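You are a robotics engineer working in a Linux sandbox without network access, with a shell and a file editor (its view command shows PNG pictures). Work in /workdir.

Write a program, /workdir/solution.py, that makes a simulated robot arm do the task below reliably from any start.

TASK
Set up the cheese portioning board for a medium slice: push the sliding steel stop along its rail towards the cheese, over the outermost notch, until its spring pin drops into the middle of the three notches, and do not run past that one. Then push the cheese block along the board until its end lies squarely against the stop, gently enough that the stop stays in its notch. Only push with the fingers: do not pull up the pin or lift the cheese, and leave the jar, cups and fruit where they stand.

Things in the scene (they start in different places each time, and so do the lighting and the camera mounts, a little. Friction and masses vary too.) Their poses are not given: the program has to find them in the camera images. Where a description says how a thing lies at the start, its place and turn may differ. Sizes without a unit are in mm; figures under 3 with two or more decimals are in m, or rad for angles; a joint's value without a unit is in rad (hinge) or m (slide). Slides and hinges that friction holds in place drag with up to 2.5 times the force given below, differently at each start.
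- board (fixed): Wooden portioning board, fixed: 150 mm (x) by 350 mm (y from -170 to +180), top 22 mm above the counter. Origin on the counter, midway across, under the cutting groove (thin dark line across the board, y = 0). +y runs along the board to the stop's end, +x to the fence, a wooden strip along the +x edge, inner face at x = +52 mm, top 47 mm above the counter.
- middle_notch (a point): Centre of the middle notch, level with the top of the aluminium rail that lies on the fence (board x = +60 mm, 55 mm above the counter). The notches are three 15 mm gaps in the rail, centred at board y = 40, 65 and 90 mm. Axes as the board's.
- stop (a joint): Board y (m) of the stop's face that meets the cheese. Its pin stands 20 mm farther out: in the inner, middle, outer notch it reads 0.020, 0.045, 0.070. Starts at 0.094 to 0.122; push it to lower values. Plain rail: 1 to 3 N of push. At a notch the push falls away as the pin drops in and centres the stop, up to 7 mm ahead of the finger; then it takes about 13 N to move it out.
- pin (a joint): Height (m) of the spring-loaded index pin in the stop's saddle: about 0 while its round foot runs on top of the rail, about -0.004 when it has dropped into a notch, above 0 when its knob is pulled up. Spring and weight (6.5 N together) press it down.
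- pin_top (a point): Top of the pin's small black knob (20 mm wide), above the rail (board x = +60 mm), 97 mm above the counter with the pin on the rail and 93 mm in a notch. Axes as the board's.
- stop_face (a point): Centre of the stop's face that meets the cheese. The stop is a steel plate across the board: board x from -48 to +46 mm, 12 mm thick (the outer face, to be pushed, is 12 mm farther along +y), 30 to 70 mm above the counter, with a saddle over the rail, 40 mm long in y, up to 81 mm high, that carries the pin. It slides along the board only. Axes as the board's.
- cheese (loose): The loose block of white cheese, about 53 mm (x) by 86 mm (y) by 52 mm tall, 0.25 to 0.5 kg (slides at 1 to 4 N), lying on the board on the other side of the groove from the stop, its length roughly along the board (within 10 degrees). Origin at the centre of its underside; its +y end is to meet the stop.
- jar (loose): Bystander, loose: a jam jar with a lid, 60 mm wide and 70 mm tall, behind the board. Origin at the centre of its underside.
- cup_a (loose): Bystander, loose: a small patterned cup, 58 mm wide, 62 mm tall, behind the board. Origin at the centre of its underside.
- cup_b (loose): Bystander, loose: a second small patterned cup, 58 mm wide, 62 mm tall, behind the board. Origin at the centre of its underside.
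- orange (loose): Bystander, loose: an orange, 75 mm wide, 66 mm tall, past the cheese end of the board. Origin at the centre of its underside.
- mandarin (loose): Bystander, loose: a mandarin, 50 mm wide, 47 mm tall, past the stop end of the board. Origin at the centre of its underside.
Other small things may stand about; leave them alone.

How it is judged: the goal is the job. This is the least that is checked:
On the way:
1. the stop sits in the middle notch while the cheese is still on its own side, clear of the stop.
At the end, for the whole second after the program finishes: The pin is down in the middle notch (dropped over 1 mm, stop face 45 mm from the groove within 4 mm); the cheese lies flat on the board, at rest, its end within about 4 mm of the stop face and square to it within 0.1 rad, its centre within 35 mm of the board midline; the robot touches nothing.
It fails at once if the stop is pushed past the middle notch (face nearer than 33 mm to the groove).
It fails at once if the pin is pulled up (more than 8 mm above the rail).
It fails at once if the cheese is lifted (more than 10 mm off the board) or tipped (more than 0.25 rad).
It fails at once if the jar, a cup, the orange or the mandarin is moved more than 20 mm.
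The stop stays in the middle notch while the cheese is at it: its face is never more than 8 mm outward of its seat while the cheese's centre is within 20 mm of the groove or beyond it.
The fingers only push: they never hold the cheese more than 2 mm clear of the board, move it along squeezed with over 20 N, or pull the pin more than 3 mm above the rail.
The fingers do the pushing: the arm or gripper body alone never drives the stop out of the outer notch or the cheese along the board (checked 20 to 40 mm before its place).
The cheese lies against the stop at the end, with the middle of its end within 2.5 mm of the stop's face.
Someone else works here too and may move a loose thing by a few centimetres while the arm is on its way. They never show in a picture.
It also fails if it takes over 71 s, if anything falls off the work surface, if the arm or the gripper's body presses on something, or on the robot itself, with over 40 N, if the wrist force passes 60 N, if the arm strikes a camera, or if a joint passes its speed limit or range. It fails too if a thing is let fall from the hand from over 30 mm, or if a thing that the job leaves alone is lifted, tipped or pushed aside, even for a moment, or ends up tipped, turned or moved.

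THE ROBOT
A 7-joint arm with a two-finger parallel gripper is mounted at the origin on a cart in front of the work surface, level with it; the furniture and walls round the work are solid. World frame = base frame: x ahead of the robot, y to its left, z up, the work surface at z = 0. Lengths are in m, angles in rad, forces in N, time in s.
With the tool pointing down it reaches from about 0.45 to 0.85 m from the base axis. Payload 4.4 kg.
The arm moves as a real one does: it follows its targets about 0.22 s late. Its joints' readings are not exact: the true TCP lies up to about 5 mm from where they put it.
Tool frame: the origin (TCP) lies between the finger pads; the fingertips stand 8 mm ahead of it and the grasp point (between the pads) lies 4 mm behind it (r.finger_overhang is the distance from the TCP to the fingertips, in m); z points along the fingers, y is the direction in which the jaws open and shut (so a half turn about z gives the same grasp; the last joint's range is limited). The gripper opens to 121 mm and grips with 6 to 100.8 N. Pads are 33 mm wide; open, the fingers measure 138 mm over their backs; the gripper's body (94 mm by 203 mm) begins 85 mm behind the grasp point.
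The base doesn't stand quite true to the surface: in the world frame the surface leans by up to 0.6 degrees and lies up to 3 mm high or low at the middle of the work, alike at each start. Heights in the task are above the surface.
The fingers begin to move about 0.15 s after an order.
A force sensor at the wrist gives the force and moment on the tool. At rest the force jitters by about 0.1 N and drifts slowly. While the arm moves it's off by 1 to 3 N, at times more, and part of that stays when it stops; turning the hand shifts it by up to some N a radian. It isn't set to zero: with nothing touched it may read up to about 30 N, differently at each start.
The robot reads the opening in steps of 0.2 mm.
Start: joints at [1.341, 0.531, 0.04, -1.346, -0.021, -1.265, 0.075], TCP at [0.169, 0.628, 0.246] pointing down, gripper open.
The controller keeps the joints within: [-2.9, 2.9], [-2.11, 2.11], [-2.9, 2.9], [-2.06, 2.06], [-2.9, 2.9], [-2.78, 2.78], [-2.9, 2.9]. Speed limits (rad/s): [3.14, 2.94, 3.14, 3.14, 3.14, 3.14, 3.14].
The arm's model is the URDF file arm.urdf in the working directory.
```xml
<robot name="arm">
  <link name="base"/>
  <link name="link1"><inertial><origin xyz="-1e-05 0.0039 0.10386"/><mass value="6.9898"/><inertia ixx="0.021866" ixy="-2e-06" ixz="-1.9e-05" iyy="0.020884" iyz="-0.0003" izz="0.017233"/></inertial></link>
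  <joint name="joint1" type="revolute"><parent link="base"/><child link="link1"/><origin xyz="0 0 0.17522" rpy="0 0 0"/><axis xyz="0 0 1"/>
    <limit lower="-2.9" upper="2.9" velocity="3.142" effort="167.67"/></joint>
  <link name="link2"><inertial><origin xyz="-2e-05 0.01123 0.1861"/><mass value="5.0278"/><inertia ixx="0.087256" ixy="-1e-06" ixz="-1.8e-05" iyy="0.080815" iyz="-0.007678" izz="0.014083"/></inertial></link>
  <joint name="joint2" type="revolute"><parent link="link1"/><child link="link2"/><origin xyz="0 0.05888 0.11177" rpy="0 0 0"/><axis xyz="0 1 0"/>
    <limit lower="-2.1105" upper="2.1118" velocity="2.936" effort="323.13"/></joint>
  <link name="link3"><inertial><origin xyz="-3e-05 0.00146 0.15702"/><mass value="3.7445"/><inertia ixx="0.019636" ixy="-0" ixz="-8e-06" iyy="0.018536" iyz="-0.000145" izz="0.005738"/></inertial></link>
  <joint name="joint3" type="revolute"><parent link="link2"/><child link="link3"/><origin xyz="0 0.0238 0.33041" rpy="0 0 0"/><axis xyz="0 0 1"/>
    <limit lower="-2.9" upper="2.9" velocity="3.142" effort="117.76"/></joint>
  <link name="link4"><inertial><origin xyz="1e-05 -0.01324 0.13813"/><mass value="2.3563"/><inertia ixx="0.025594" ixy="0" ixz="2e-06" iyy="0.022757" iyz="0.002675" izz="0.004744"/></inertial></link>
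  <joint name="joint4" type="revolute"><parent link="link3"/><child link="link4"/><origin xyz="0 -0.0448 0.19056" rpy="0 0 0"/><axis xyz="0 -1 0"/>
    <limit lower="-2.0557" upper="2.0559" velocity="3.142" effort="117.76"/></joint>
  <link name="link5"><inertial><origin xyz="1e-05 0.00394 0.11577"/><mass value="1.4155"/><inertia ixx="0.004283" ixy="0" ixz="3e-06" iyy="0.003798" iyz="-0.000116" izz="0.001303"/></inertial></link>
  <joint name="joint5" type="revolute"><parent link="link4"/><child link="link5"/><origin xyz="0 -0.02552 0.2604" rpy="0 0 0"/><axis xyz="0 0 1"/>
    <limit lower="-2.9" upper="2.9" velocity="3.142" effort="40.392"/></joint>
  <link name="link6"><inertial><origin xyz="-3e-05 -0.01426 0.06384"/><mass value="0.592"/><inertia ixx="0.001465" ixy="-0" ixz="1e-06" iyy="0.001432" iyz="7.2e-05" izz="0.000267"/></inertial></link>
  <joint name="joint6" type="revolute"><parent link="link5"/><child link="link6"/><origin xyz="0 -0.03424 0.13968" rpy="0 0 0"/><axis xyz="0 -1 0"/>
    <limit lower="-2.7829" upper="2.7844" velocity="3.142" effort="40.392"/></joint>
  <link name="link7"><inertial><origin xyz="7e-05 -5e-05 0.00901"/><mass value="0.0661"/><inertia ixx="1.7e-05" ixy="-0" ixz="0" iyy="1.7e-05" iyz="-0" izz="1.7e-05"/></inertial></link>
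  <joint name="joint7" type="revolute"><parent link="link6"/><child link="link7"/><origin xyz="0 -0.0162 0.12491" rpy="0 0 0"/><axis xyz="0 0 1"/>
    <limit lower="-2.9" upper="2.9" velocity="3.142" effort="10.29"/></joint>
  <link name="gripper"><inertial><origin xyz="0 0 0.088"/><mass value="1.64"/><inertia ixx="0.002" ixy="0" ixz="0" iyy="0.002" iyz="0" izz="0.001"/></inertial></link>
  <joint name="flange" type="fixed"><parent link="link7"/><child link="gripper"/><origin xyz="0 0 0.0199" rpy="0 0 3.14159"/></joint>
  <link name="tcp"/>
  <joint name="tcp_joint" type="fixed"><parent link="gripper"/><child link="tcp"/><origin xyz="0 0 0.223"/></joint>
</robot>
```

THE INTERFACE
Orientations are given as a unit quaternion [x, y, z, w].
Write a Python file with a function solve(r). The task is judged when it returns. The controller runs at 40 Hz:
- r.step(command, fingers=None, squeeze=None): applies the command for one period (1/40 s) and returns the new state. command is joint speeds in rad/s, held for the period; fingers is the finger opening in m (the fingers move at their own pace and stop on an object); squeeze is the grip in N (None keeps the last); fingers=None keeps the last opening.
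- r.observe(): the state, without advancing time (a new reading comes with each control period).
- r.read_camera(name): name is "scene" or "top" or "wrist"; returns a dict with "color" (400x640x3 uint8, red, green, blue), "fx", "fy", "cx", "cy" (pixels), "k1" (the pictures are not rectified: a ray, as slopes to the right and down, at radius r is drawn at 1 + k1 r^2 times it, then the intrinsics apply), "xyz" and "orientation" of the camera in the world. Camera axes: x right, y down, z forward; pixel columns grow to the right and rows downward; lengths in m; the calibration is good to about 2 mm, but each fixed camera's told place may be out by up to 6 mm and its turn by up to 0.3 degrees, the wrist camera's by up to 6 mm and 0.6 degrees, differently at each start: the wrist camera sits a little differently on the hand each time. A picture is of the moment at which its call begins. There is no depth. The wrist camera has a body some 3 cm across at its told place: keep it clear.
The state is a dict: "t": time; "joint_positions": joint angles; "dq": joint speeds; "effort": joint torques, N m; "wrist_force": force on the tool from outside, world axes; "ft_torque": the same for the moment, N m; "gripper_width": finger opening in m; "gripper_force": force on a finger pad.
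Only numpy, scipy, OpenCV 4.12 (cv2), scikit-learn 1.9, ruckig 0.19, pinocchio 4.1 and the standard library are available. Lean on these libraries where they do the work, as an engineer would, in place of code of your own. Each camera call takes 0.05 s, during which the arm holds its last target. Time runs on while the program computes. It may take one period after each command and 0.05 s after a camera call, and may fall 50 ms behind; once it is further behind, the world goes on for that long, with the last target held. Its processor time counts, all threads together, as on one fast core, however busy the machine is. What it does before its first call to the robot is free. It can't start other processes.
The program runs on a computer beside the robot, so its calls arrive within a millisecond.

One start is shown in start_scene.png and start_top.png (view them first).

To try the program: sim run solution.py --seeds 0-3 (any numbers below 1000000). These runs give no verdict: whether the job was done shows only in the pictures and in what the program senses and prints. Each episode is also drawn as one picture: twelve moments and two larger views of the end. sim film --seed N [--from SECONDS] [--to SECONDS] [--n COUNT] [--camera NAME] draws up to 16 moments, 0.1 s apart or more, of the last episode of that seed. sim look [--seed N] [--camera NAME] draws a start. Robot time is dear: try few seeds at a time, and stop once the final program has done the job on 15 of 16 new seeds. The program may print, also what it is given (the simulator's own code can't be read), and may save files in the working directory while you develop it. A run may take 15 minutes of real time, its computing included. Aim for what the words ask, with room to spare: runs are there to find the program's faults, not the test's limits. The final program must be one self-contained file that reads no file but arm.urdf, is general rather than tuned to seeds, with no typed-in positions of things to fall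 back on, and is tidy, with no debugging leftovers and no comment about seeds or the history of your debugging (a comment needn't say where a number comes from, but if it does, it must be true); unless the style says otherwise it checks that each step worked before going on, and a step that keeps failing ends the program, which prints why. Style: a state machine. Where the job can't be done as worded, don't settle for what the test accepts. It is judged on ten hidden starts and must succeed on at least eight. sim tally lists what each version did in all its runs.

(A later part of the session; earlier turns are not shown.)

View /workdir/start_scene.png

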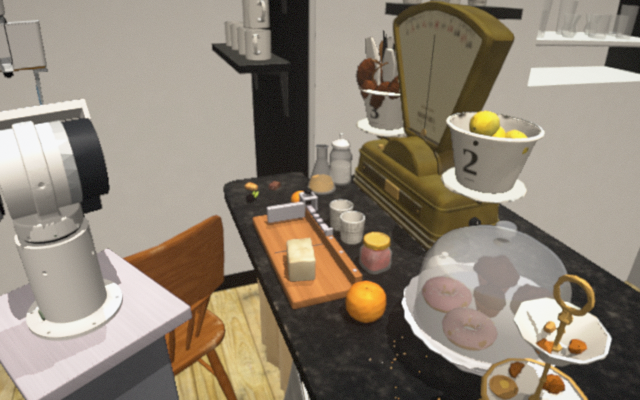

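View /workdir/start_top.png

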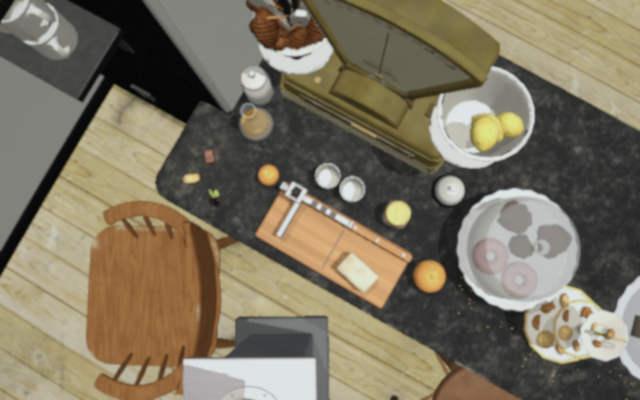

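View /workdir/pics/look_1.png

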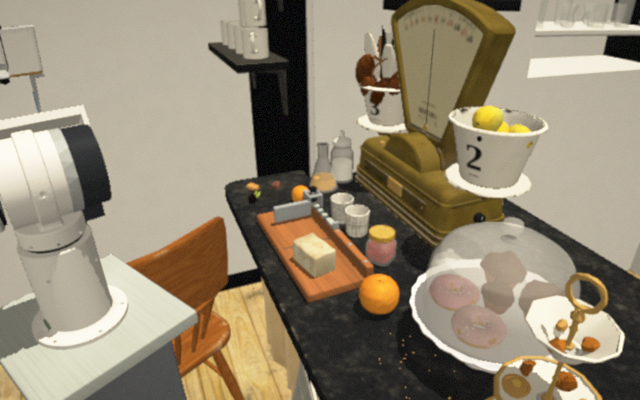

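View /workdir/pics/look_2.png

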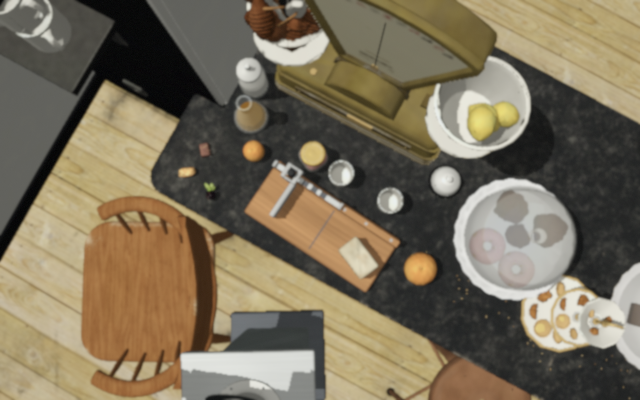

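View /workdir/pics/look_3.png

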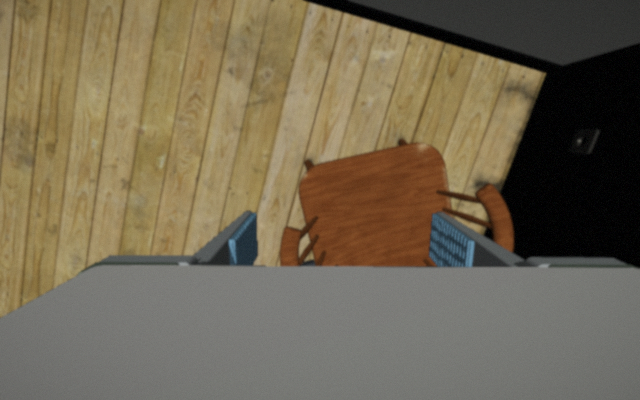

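```bash
cd /workdir; mkdir -p dev; cat > dev/probe0.py <<'E'
import numpy as np, pickle, time, os
def solve(r):
    s=r.observe(); print(s); print([a for a in dir(r) if not a.startswith('_')], r.finger_overhang)
    d={'s':s}
    for n in ('scene','top','wrist'):
        c=r.read_camera(n); d[n]=c
        print(n,{k:v for k,v in c.items() if k!='color'})
    pickle.dump(d,open('dev/p0_%d.pkl'%(time.time()*1000),'wb'))
E
sim run dev/probe0.py --seeds 0-3; ls dev pics
```

```text
seed 0: ran (1.45 s)
  peaks (forces smoothed over 0.04 s; joint_speed as a share of its limit): {'wrist_N': 0.03, 'joint_speed': 0.0}
  printed:
    {'t': 0.0, 'joint_positions': array([ 1.34129362,  0.53120901,  0.0403675 , -1.34582881, -0.02127477,
           -1.26502308,  0.07540477]), 'dq': array([-1.63702932e-03, -6.44619770e-04, -1.20750912e-03,  1.95170658e-04,
            8.18283566e-04,  3.42010332e-03,  4.25259309e-05]), 'effort': array([ 1.37828131e-01, -4.95531768e+01, -2.02350881e+00,  1.83182101e+01,
           -1.02470846e+00,  5.55750707e-02,  5.62067930e-03]), 'wrist_force': array([  8.47023584,  16.62976108, -27.87717359]), 'ft_torque': array([ 0.42042814, -0.51938281, -0.18352955]), 'gripper_force': 0.0, 'gripper_width': 0.12112}
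    ['MotionError', 'finger_overhang', 'observe', 'read_camera', 'step'] 0.008
    scene {'fx': 436.93781239641163, 'fy': 436.93781239641163, 'cx': 331.05624549805503, 'cy': 200.7848448229604, 'k1': -0.08661119340047277, 'xyz': array([-0.21633309, -0.76031218,  0.55925086]), 'orientation': array([ 0.76120554, -0.38914122,  0.22568577, -0.46712009])}
    top {'fx': 583.0195161581308, 'fy': 583.0195161581308, 'cx': 323.84818098520975, 'cy': 194.24957810723126, 'k1': -0.07709524643373801, 'xyz': array([ 0.38124625, -0.16511739,  1.39318302]), 'orientation': array([ 0.7070787 , -0.70473038,  0.04511101, -0.03687561])}
    wrist {'fx': 316.01795242757925, 'fy': 316.01795242757925, 'cx': 320.6001313224874, 'cy': 195.96196895199063, 'k1': -0.008219943510672671, 'xyz': array([0.17297355, 0.69629302, 0.44998786]), 'orientation': array([ 0.98609796, -0.13027153, -0.0134165 ,  0.10227485])}
seed 1: ran (1.45 s)
  peaks (forces smoothed over 0.04 s; joint_speed as a share of its limit): {'wrist_N': 0.03, 'joint_speed': 0.0}
  printed:
    {'t': 0.0, 'joint_positions': array([ 1.34129654,  0.53121169,  0.04036343, -1.34583171, -0.02127395,
           -1.26501537,  0.075399  ]), 'dq': array([-1.40453108e-03, -5.41574973e-05,  1.82588191e-03,  1.57061882e-03,
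            1.01786162e-03,  2.21325597e-03,  4.98032352e-04]), 'effort': array([ 1.38637692e-01, -4.95471529e+01, -2.02061290e+00,  1.83253808e+01,
           -1.01934244e+00,  5.78886700e-02,  5.52636124e-03]), 'wrist_force': array([  2.57313413, -15.60411425,  -7.18177385]), 'ft_torque': array([-0.17779173,  0.04383482, -0.17116868]), 'gripper_force': 0.0, 'gripper_width': 0.12112}
    ['MotionError', 'finger_overhang', 'observe', 'read_camera', 'step'] 0.008
    scene {'fx': 436.93781239641163, 'fy': 436.93781239641163, 'cx': 331.05624549805503, 'cy': 200.7848448229604, 'k1': -0.08661119340047277, 'xyz': array([-0.20016837, -0.74190149,  0.5617766 ]), 'orientation': array([ 0.76513749, -0.3796737 ,  0.23410351, -0.46433613])}
    top {'fx': 583.0195161581308, 'fy': 583.0195161581308, 'cx': 323.84818098520975, 'cy': 194.24957810723126, 'k1': -0.07709524643373801, 'xyz': array([ 0.38103336, -0.17585208,  1.38880535]), 'orientation': array([-0.69974638,  0.71288108, -0.03789249,  0.02682761])}
    wrist {'fx': 316.01795242757925, 'fy': 316.01795242757925, 'cx': 320.6001313224874, 'cy': 195.96196895199063, 'k1': -0.008219943510672671, 'xyz': array([0.1729764 , 0.69629192, 0.449988  ]), 'orientation': array([ 0.98609796, -0.13027153, -0.0134165 ,  0.10227485])}
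seed 2: ran (1.45 s)
  peaks (forces smoothed over 0.04 s; joint_speed as a share of its limit): {'wrist_N': 0.03, 'joint_speed': 0.0}
  printed:
    {'t': 0.0, 'joint_positions': array([ 1.34130046,  0.53121179,  0.04036531, -1.34582908, -0.02127712,
           -1.26501303,  0.07540095]), 'dq': array([ 9.44019164e-04,  5.80205672e-04,  1.06206045e-03, -9.63938875e-04,
            8.21589784e-04,  1.40199983e-03,  6.55963879e-06]), 'effort': array([ 1.37719458e-01, -4.95526821e+01, -2.02961609e+00,  1.83181443e+01,
           -1.02305815e+00,  5.59839042e-02, -8.95119894e-04]), 'wrist_force': array([ -0.6301688 ,  -6.15129038, -23.85703235]), 'ft_torque': array([ 0.18034256,  0.34013508, -0.09343677]), 'gripper_force': 0.0, 'gripper_width': 0.12112}
    ['MotionError', 'finger_overhang', 'observe', 'read_camera', 'step'] 0.008
    scene {'fx': 436.93781239641163, 'fy': 436.93781239641163, 'cx': 331.05624549805503, 'cy': 200.7848448229604, 'k1': -0.08661119340047277, 'xyz': array([-0.22101914, -0.76052668,  0.5678341 ]), 'orientation': array([ 0.76840543, -0.3784138 ,  0.2342645 , -0.45986546])}
    top {'fx': 583.0195161581308, 'fy': 583.0195161581308, 'cx': 323.84818098520975, 'cy': 194.24957810723126, 'k1': -0.07709524643373801, 'xyz': array([ 0.36723435, -0.18308913,  1.41771398]), 'orientation': array([-0.69564029,  0.71617318, -0.04175362,  0.03791034])}
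    wrist {'fx': 316.01795242757925, 'fy': 316.01795242757925, 'cx': 320.6001313224874, 'cy': 195.96196895199063, 'k1': -0.008219943510672671, 'xyz': array([0.17297704, 0.69629344, 0.44998667]), 'orientation': array([ 0.98609796, -0.13027153, -0.0134165 ,  0.10227485])}
seed 3: ran (1.45 s)
  peaks (forces smoothed over 0.04 s; joint_speed as a share of its limit): {'wrist_N': 0.03, 'joint_speed': 0.0}
  printed:
    {'t': 0.0, 'joint_positions': array([ 1.34129763,  0.53121126,  0.0403624 , -1.34582941, -0.02127002,
           -1.26501691,  0.07540186]), 'dq': array([ 1.14097215e-04,  8.93997439e-04, -2.04518736e-04, -5.93752927e-04,
            5.12997193e-05,  3.90088194e-05, -2.00779568e-04]), 'effort': array([ 1.43835285e-01, -4.95501097e+01, -2.02647108e+00,  1.83126430e+01,
           -1.02321476e+00,  5.94803264e-02,  6.78357473e-03]), 'wrist_force': array([ 7.77347753, -0.18077327,  0.43390497]), 'ft_torque': array([-0.00081585, -0.10296153, -0.06231919]), 'gripper_force': 0.0, 'gripper_width': 0.12112}
    ['MotionError', 'finger_overhang', 'observe', 'read_camera', 'step'] 0.008
    scene {'fx': 436.93781239641163, 'fy': 436.93781239641163, 'cx': 331.05624549805503, 'cy': 200.7848448229604, 'k1': -0.08661119340047277, 'xyz': array([-0.21147651, -0.74880858,  0.57200514]), 'orientation': array([ 0.77465771, -0.36053938,  0.23687687, -0.46239175])}
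    top {'fx': 583.0195161581308, 'fy': 583.0195161581308, 'cx': 323.84818098520975, 'cy': 194.24957810723126, 'k1': -0.07709524643373801, 'xyz': array([ 0.38249709, -0.18356563,  1.41267284]), 'orientation': array([-0.70192647,  0.71051992, -0.03736849,  0.03262307])}
    wrist {'fx': 316.01795242757925, 'fy': 316.01795242757925, 'cx': 320.6001313224874, 'cy': 195.96196895199063, 'k1': -0.008219943510672671, 'xyz': array([0.17297414, 0.69629246, 0.44998815]), 'orientation': array([ 0.98609796, -0.13027153, -0.0134165 ,  0.10227485])}
4 run
dev:
p0_1799216303974.pkl
p0_1799216305662.pkl
p0_1799216306961.pkl
p0_1799216307208.pkl
probe0.py

pics:
look_1.png
look_2.png
look_3.png
```

```bash
cd /workdir; cat > dev/common.py <<'E'
import numpy as np, pickle, glob, cv2, pinocchio as pin
from scipy.spatial.transform import Rotation as Rot
M=pin.buildModelFromUrdf('/workdir/arm.urdf'); D=M.createData(); F=M.getFrameId('tcp')
def fk(q):
    pin.framesForwardKinematics(M,D,np.array(q)); return D.oMf[F].homogeneous.copy()
def proj(c,P):
    R=Rot.from_quat(c['orientation']).as_matrix(); p=(P-c['xyz'])@R
    u=p[...,:2]/p[...,2:]; u=u*(1+c['k1']*(u**2).sum(-1,keepdims=True))
    return u*[c['fx'],c['fy']]+[c['cx'],c['cy']]
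E
cat > dev/a.py <<'E'
from common import *
ims=[]
for f in sorted(glob.glob('p0_*')):
    d=pickle.load(open(f,'rb'))
    xs=0.9-np.arange(600)*.001; ys=0.35-np.arange(700)*.001
    X,Y=np.meshgrid(xs,ys,indexing='ij')
    uv=proj(d['top'],np.stack([X,Y,X*0+.022],-1)).astype('f4')
    im=cv2.remap(d['top']['color'],uv[...,0],uv[...,1],cv2.INTER_CUBIC)
    for k in range(0,700,100):
        cv2.putText(im,'%.2f'%ys[k],(k,12),0,.4,(255,0,0)); 
    for k in range(100,600,100): cv2.putText(im,'%.2f'%xs[k],(0,k),0,.4,(255,0,0))
    ims.append(im)
    T=fk(d['s']['joint_positions']); c=d['wrist']
    print(T[:3,:3].T@(c['xyz']-T[:3,3])); 
print(T); print(T[:3,:3].T@Rot.from_quat(c['orientation']).as_matrix())
cv2.imwrite('v.png',np.vstack([np.hstack(ims[:2]),np.hstack(ims[2:])])[...,::-1])
E
cd dev; python a.py
```

View /workdir/dev/v.png

```text
[ 0.06731049 -0.01448484 -0.20353394]
[ 0.06731082 -0.01448129 -0.2035313 ]
[ 0.06731022 -0.01448659 -0.20353296]
[ 0.06731129 -0.01448835 -0.20353126]
[[ 2.60643898e-01  9.65434996e-01 -1.63484445e-04  1.69383561e-01]
 [ 9.65435008e-01 -2.60643904e-01 -1.60490442e-05  6.27528773e-01]
 [-5.81055330e-05 -1.53650521e-04 -9.99999987e-01  2.46458288e-01]
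 [ 0.00000000e+00  0.00000000e+00  0.00000000e+00  1.00000000e+00]]
[[ 1.01345712e-03 -9.78731182e-01 -2.05144453e-01]
 [ 9.99999428e-01  9.22001427e-04  5.41398975e-04]
 [-3.40740581e-04 -2.05144884e-01  9.78731557e-01]]
```

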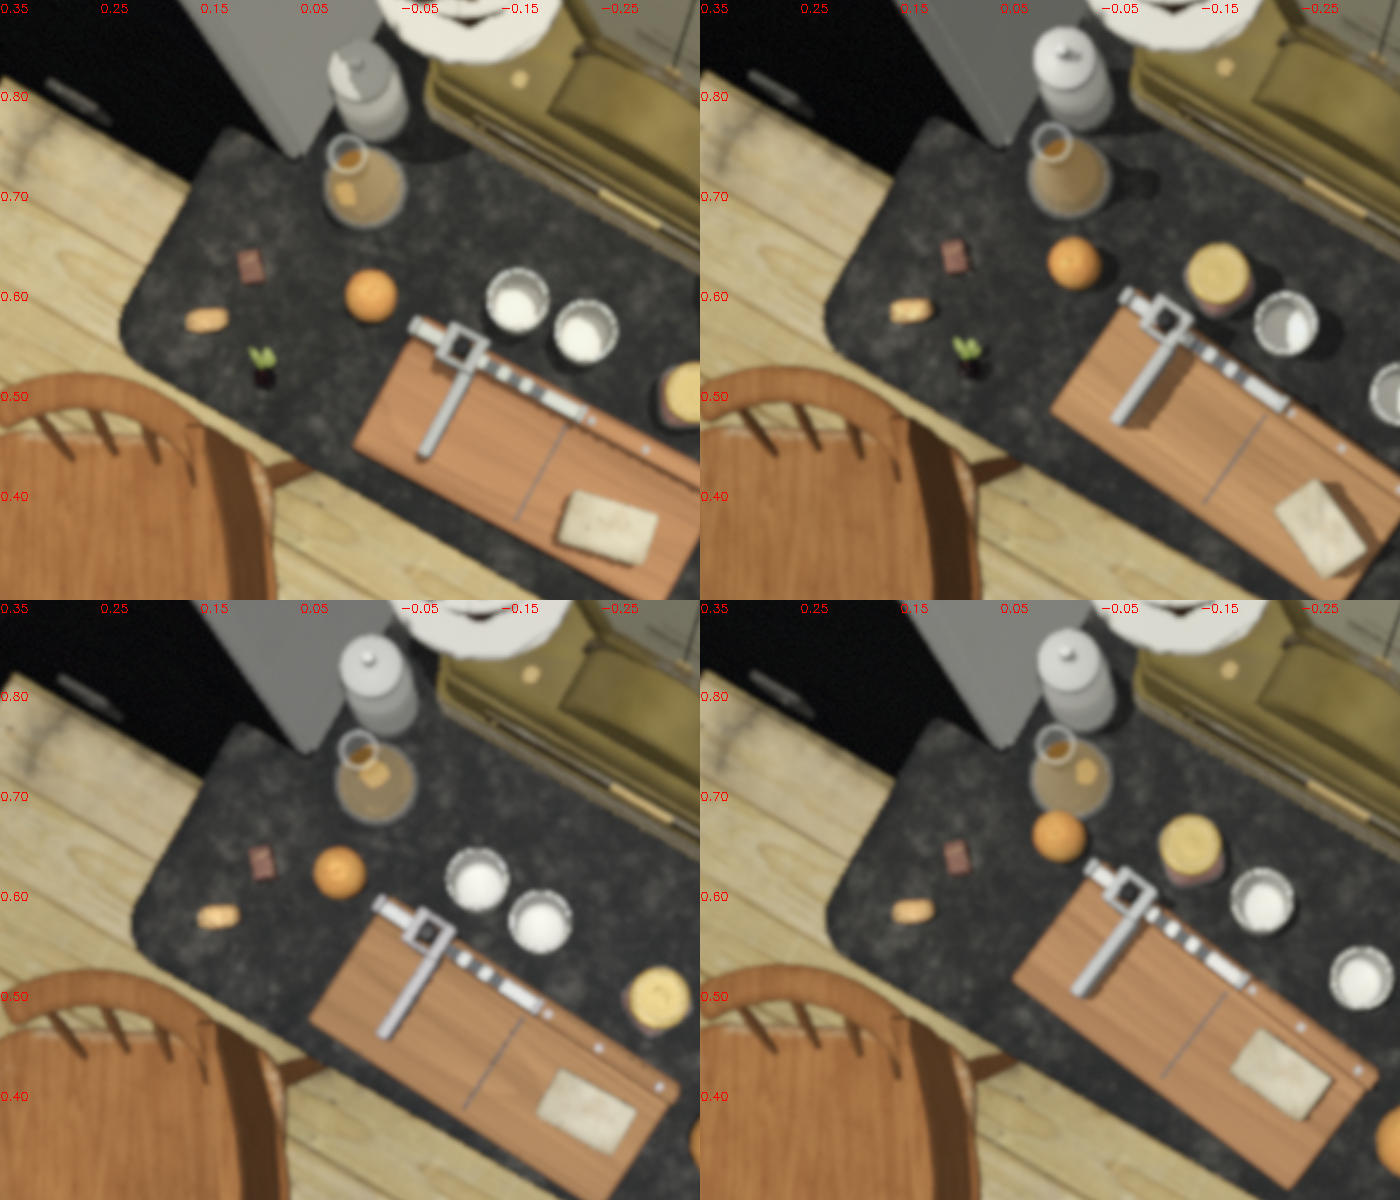

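```bash
cd /workdir/dev; cat > b.py <<'E'
from common import *
d=pickle.load(open(sorted(glob.glob('p0_*'))[0],'rb'))
print(d['top']['xyz'])
a=cv2.resize(d['scene']['color'],None,fx=2.5,fy=2.5,interpolation=cv2.INTER_CUBIC);b=cv2.resize(d['top']['color'],None,fx=2.5,fy=2.5,interpolation=cv2.INTER_CUBIC)
g=lambda x:(255*(x/255.)**.7).astype('u1')
cv2.imwrite('v.png',g(a)[...,::-1]);cv2.imwrite('v2.png',g(b)[...,::-1])
E
python b.py
```

View /workdir/dev/v.png

View /workdir/dev/v2.png

```text
[ 0.38103336 -0.17585208  1.38880535]
```

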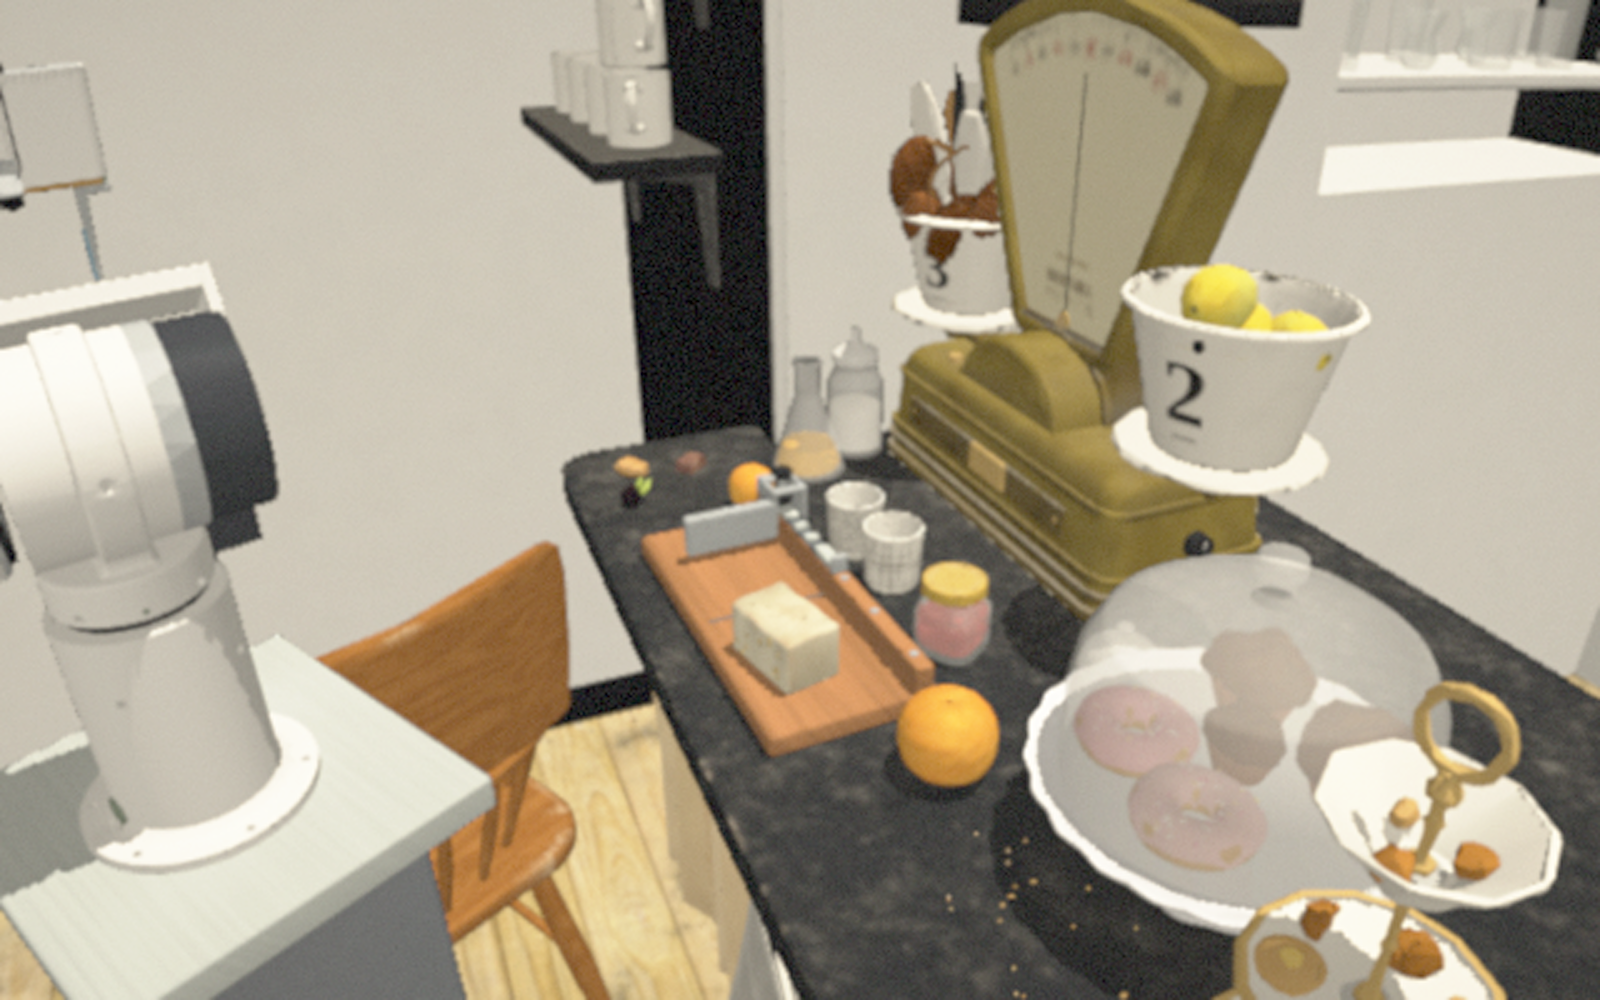

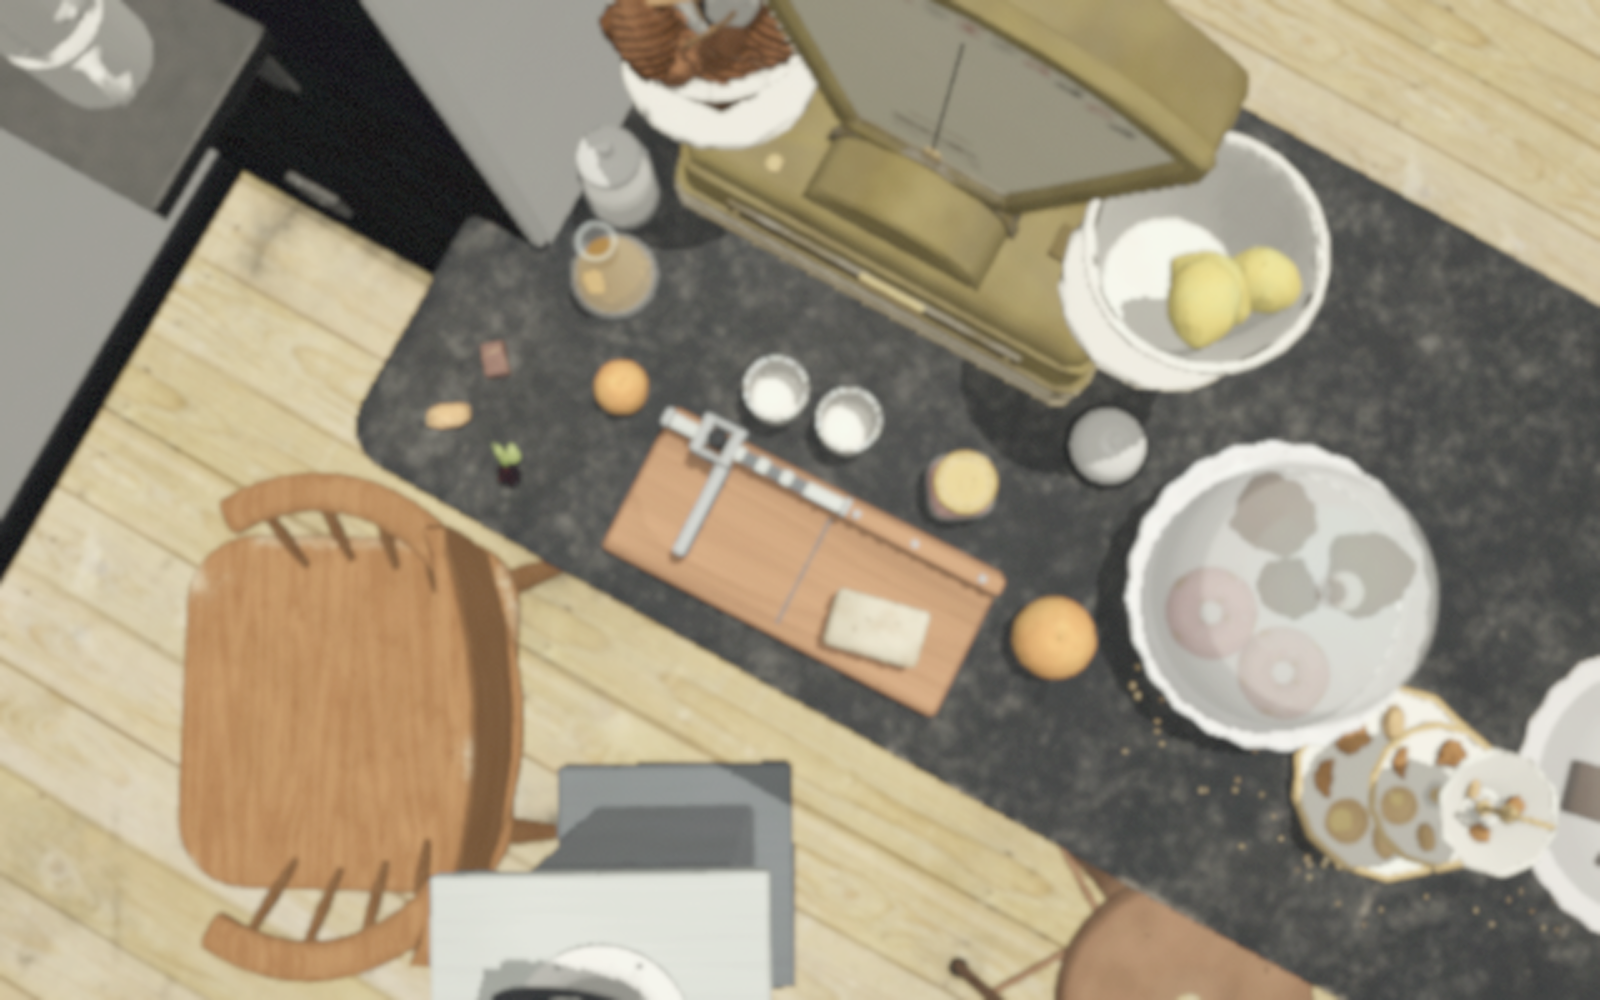

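```bash
cd /workdir/dev; cat >> common.py <<'E'
def ray(c,uv):
    d=(np.array(uv,float)-[c['cx'],c['cy']])/[c['fx'],c['fy']]; u=d.copy()
    for _ in range(8): u=d/(1+c['k1']*(u**2).sum(-1,keepdims=True))
    v=np.concatenate([u,np.ones(u.shape[:-1]+(1,))],-1)@Rot.from_quat(c['orientation']).as_matrix().T
    return v/np.linalg.norm(v,axis=-1,keepdims=True)
def tri(cs,uvs):
    A=0;b=0
    for c,uv in zip(cs,uvs):
        v=ray(c,uv);P=np.eye(3)-np.outer(v,v);A=A+P;b=b+P@c['xyz']
    return np.linalg.solve(A,b)
E
cat > b.py <<'E'
from common import *
d=pickle.load(open(sorted(glob.glob('p0_*'))[0],'rb'))
for n,a,b in [('shelf',(597,165),(160,210)),('shelf2',(720,152),(265,33)),('cruet',(806,360),(596,241)),('lemon',(1220,300),(1205,300)),('dome knob',(1270,552),(1345,592)),('ring',(1465,690),(1520,815)),('knob',(783,470),(717,438)),('chair',(552,545),(500,560)),('boardc',(772,745),(935,715))]:
    p=tri([d['scene'],d['top']],[np.array(a)/2.5-.3,np.array(b)/2.5-.3]); print(n,p.round(3),np.hypot(*p[:2]).round(3))
E
python b.py
```

```text
shelf [0.7   0.29  0.325] 0.758
shelf2 [0.835 0.212 0.33 ] 0.862
cruet [ 0.718 -0.016  0.138] 0.718
lemon [ 0.616 -0.497  0.323] 0.791
dome knob [ 0.394 -0.619  0.247] 0.734
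ring [ 0.223 -0.735  0.301] 0.768
knob [ 0.548 -0.119  0.095] 0.561
chair [ 0.441  0.105 -0.019] 0.453
boardc [ 0.293 -0.314  0.017] 0.43
```

```bash
cd /workdir/dev; cat > c.py <<'E'
from common import *
ims=[]
for f in sorted(glob.glob('p0_*')):
    d=pickle.load(open(f,'rb')); im=d['top']['color']
    hsv=cv2.cvtColor(im,cv2.COLOR_RGB2HSV_FULL)
    for n,(u,v) in dict(board=(300,240),chair=(130,290),floor=(150,370),counter=(330,150),orange=(425,265)).items(): print(n,im[v,u],hsv[v,u],end=' | ')
    print()
    m=cv2.inRange(hsv,(8,70,60),(23,190,255))
    ims.append(m)
cv2.imwrite('v.png',np.vstack([np.hstack(ims[:2]),np.hstack(ims[2:])]))
E
python c.py
```

View /workdir/dev/v.png

```text
board [190 140  97] [ 20 125 190] | chair [167 113  66] [ 20 154 167] | floor [143  97  57] [ 20 153 143] | counter [61 60 56] [34 21 61] | orange [218 162  91] [ 24 149 218] | 
board [184 141  96] [ 22 122 184] | chair [157 109  63] [ 21 153 157] | floor [191 175 134] [ 31  76 191] | counter [33 34 31] [57 23 34] | orange [228 175 100] [ 25 143 228] | 
board [188 146 104] [ 21 114 188] | chair [170 118  71] [ 20 149 170] | floor [180 166 130] [ 31  71 180] | counter [69 69 67] [43  7 69] | orange [53 54 53] [85  5 54] | 
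board [172 132  95] [ 21 114 172] | chair [168 117  70] [ 20 149 168] | floor [160 143 110] [ 28  80 160] | counter [52 53 53] [128   5  53] | orange [47 47 46] [43  5 47] |
```

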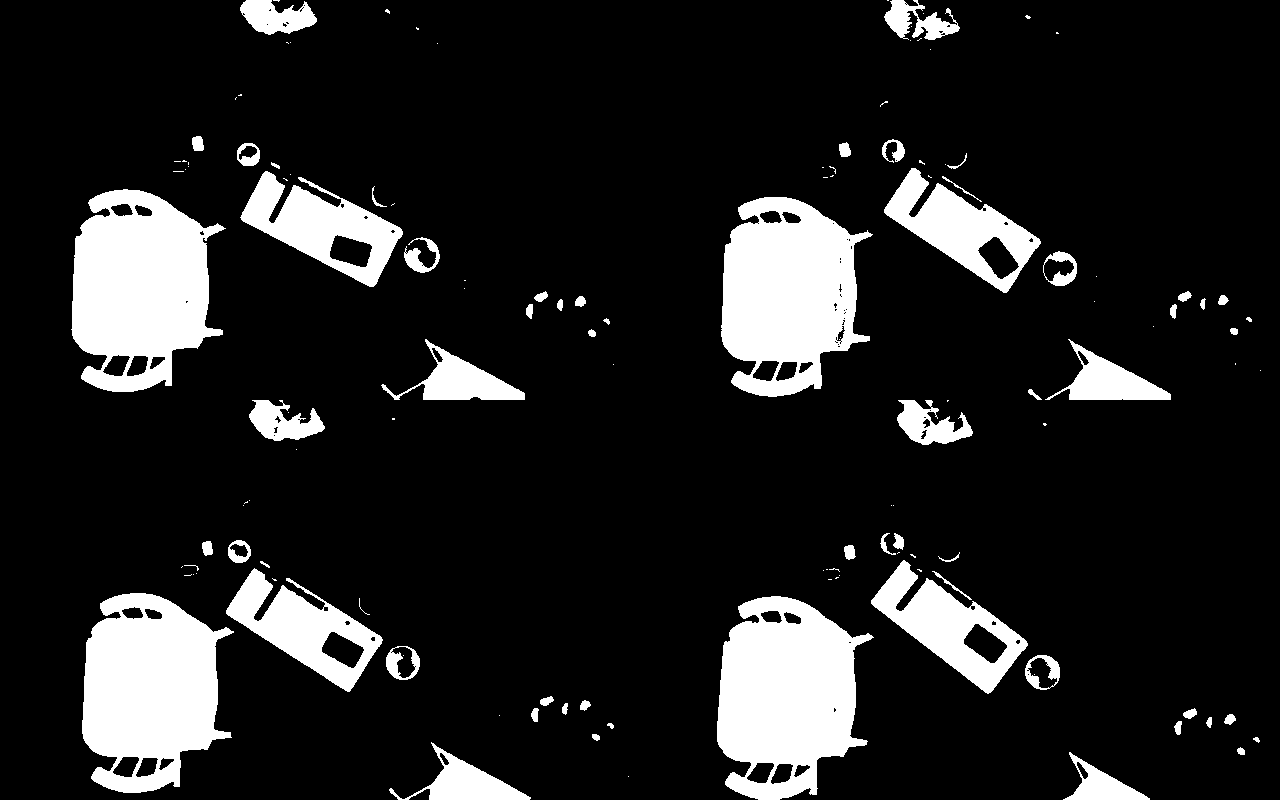

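```bash
cd /workdir/dev; cat > base.py <<'E'
import numpy as np, cv2, pinocchio as pin, pickle, time
from ruckig import InputParameter, Ruckig, Trajectory
from scipy.spatial.transform import Rotation
DT=0.025
def rot(ax,a): return Rotation.from_euler(ax,a).as_matrix()
def pose(R,p):
    T=np.eye(4);T[:3,:3]=R;T[:3,3]=p;return T
class View:
    def __init__(s,c):
        s.c=c;s.rgb=c['color'];s.R=Rotation.from_quat(c['orientation']).as_matrix();s.p=np.array(c['xyz'])
    def project(s,P):
        c=s.c;p=(P-s.p)@s.R;u=p[...,:2]/p[...,2:];u=u*(1+c['k1']*(u**2).sum(-1,keepdims=True))
        return u*[c['fx'],c['fy']]+[c['cx'],c['cy']]
def coarse(v):
    m=cv2.inRange(cv2.cvtColor(v.rgb,cv2.COLOR_RGB2HSV_FULL),(8,70,40),(25,190,255)).astype('f4')/255
    g=.004;X,Y=np.meshgrid(np.arange(0.1,.9,g),np.arange(-.7,.7,g),indexing='ij')
    uv=v.project(np.stack([X,Y,X*0+.022],-1)).astype('f4');w=cv2.remap(m,uv[...,0],uv[...,1],cv2.INTER_LINEAR)
    a,b=np.meshgrid(np.arange(-55,56)*g,np.arange(-55,56)*g,indexing='ij');best=(-9,)
    for th in np.radians(np.arange(-90,90,2)):
        x=a*np.cos(th)+b*np.sin(th);y=-a*np.sin(th)+b*np.cos(th)-.005
        d=np.maximum(abs(x)-.075,abs(y)-.175);i=(d<0)&(d>-.02);o=(d>0)&(d<.02)
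        s=cv2.filter2D(w,-1,(i/i.sum()-o/o.sum()).astype('f4'),borderType=cv2.BORDER_CONSTANT)
        k=np.unravel_index(s.argmax(),s.shape)
        if s[k]>best[0]:best=(s[k],X[k],Y[k],th)
    return best
class Arm:
    def __init__(s,r):
        s.r=r;s.M=pin.buildModelFromUrdf('arm.urdf');s.D=s.M.createData();s.F=s.M.getFrameId('tcp')
        s.s=r.observe();s.q=s.s['joint_positions'].copy();s.log=[]
    def fk(s,q):
        pin.framesForwardKinematics(s.M,s.D,q);return s.D.oMf[s.F].homogeneous.copy()
    def ik(s,T,q):
        q=q.copy()
        for _ in range(60):
            C=s.fk(q);e=np.r_[T[:3,3]-C[:3,3],pin.log3(T[:3,:3]@C[:3,:3].T),-q[2]+s.q3]
            if abs(e).max()<1e-6:return q
            J=np.vstack([pin.computeFrameJacobian(s.M,s.D,q,s.F,pin.LOCAL_WORLD_ALIGNED),np.eye(7)[2]])
            d=np.linalg.solve(J,e);q+=d*min(1,.3/abs(d).max())
        raise RuntimeError('ik')
    q3=0
    def send(s,q,**k):
        s.s=s.r.step((q-s.q)/DT,**k);s.q=q;s.log.append((q,s.s))
    def hold(s,t,**k):
        for _ in range(round(t/DT)):s.send(s.q,**k)
    def prof(s,d,v,a):
        i=InputParameter(1);i.target_position=[d];i.current_position=[0];i.max_velocity=[v];i.max_acceleration=[a];i.max_jerk=[a*6]
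        t=Trajectory(1);Ruckig(1).calculate(i,t);return [t.at_time(min(x,t.duration))[0][0]/d for x in np.arange(DT,t.duration+DT,DT)]
    def joint(s,q):
        assert abs(q[3])<2.04,q
        q0=s.q
        for u in s.prof(abs(q-q0).max(),1.0,2):s.send(q0+u*(q-q0))
    def line(s,T,v=.15):
        A=s.fk(s.q);w=pin.log3(T[:3,:3]@A[:3,:3].T);d=T[:3,3]-A[:3,3]
        for u in s.prof(max(np.linalg.norm(d),np.linalg.norm(w)*.15),v,.4):
            q=s.ik(pose(pin.exp3(u*w)@A[:3,:3],A[:3,3]+u*d),s.q);assert abs(q[3])<2.05,q
            s.send(q)
E
cat > probe1.py <<'E'
exec(open('dev/base.py').read())
def solve(r):
    A=Arm(r);out=[]
    def shot(tag):
        A.hold(.6);out.append((tag,A.s,{n:r.read_camera(n) for n in('wrist','top','scene')}));print(tag,A.s['t'],(A.s['joint_positions']-A.q).round(4),A.q.round(2),A.s['wrist_force'].round(1),A.s['gripper_width'])
    b=coarse(View(r.read_camera('top')));print(b,r.observe()['t'])
    B=pose(rot('z',b[3]),[b[1],b[2],0])
    def H(x,y,z,yaw,lean=.14): return B@pose(rot('y',lean)@rot('z',yaw)@np.diag([1,-1,-1.]),[x,y,z])
    A.hold(.05,fingers=.024,squeeze=20)
    q=A.q.copy();q[0]=-.3
    A.joint(A.ik(H(0,0,.2,0),q));shot('s0')
    A.line(H(0,0,.13,0));shot('s1')
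    A.line(H(0,-.15,.13,np.pi/2));shot('c0')
    A.line(H(0,-.06,.13,np.pi/2));shot('c1')
    A.line(H(0,.05,.13,np.pi/2));shot('c2')
    A.line(H(0,.1,.15,0));shot('s2')
    A.line(H(0,.16,.13,-np.pi/2));shot('t0')
    A.line(H(0,.165,.055,-np.pi/2));shot('t1')
    A.line(H(0,.165,.2,-np.pi/2))
    A.joint(A.ik(pose(rot('z',-1.)@np.diag([1,-1,-1.]),[.1,-.48,.33]),A.q*[0,1,1,1,1,1,0]+[-1.4,0,0,0,0,0,0]));shot('f0')
    A.line(pose(rot('z',-.7)@np.diag([1,-1,-1.]),[.1,-.48,.33]));shot('f1')
    A.line(pose(rot('z',.75)@np.diag([1,-1,-1.]),[.1,-.48,.33]));shot('f2')
    pickle.dump((B,out,A.log),open('dev/p1_%d.pkl'%(time.time()*1000),'wb'))
E
cd ..; sim run dev/probe1.py --seeds 2
```

```text
seed 2: ran (31.42 s, 1.1 s of it while the program computed)
  peaks (forces smoothed over 0.04 s; joint_speed as a share of its limit): {'wrist_N': 2.22, 'joint_speed': 0.37}
  printed:
    (np.float32(0.6804928), np.float64(0.4440000000000003), np.float64(-0.1879999999999995), np.float64(-0.5934119456780721)) 1.0917
    s0 4.1167 [ 0.0012  0.      0.0001  0.0002 -0.0001 -0.     -0.    ] [-0.35  0.37  0.   -1.74  0.04 -1.16  0.23] [ -0.9  -6.3 -23.7] 0.024
    s1 5.8917 [ 0.     -0.0003  0.0001  0.0001 -0.0001 -0.      0.    ] [-0.35  0.45  0.   -1.82  0.04 -1.    0.22] [ -0.9  -6.3 -23.5] 0.024
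    c0 8.7667 [ 0.0003 -0.     -0.0002 -0.0001  0.      0.0002  0.0001] [-0.63  0.45  0.   -1.84 -0.01 -0.99 -1.6 ] [ -0.6  -6.3 -24.1] 0.024
    c1 10.6667 [-0.0005 -0.     -0.0002 -0.     -0.0002  0.0001  0.    ] [-0.46  0.44  0.   -1.84  0.02 -0.99 -1.45] [ -0.6  -6.3 -24.1] 0.024
    c2 12.6917 [-0.0005 -0.0001 -0.0002 -0.     -0.0002  0.      0.    ] [-0.26  0.47  0.   -1.79  0.05 -1.01 -1.27] [ -0.7  -6.5 -23.8] 0.024
    s2 15.5667 [-0.0001  0.0001  0.      0.     -0.0001  0.     -0.0001] [-0.17  0.47  0.   -1.73  0.06 -1.07  0.38] [ -1.   -6.  -23.7] 0.024
    t0 18.4417 [-0.0001 -0.0001  0.0001  0.     -0.0001 -0.0001 -0.0001] [-0.08  0.53  0.   -1.68  0.08 -1.05  2.04] [ -0.8  -6.  -23.5] 0.024
    t1 20.2417 [-0.     -0.0003  0.0001  0.0001 -0.0001 -0.      0.    ] [-0.07  0.63  0.   -1.74  0.09 -0.9   2.03] [ -1.   -6.  -23.9] 0.024
    f0 25.5417 [ 0.0006  0.0001 -0.0007  0.0001 -0.0001  0.      0.0001] [-1.29  0.2   0.   -1.63 -0.   -1.32 -0.29] [ -1.   -6.2 -23.8] 0.024
    f1 27.1667 [-0.     -0.     -0.0001  0.     -0.0001  0.      0.0001] [-1.29  0.2   0.   -1.63  0.   -1.32 -0.59] [ -0.8  -6.5 -23.7] 0.024
    f2 29.9167 [-0.     -0.     -0.0001  0.     -0.0001  0.      0.0001] [-1.29  0.2   0.   -1.63 -0.   -1.32 -2.04] [ -0.7  -6.3 -24. ] 0.024
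seed 2 drawn, picture: /workdir/pics/film_5_2.png
1 run
```

```bash
cd /workdir/dev; cat > d.py <<'E'
from common import *
B,out,log=pickle.load(open(sorted(glob.glob('p1_*'))[-1],'rb'))
W=[o[2]['wrist']['color'] for o in out]
cv2.imwrite('v.png',np.vstack([np.hstack([W[0],W[1]]),np.hstack([W[2],W[3]]),np.hstack([W[4],W[5]]),np.hstack([W[6],W[7]])])[...,::-1])
ims=[]
for o in out[7:]:
    c=o[2]['scene'];T=fk(o[1]['joint_positions']);u,v=proj(c,T[:3,3]).astype(int)
    im=cv2.copyMakeBorder(c['color'],200,200,200,200,0)[v+200-170:v+200+30,u+200-80:u+200+80]
    ims.append(cv2.resize(im,None,fx=3,fy=3,interpolation=cv2.INTER_CUBIC))
cv2.imwrite('v2.png',np.hstack(ims)[...,::-1])
E
python d.py
```

View /workdir/dev/v.png

View /workdir/dev/v2.png

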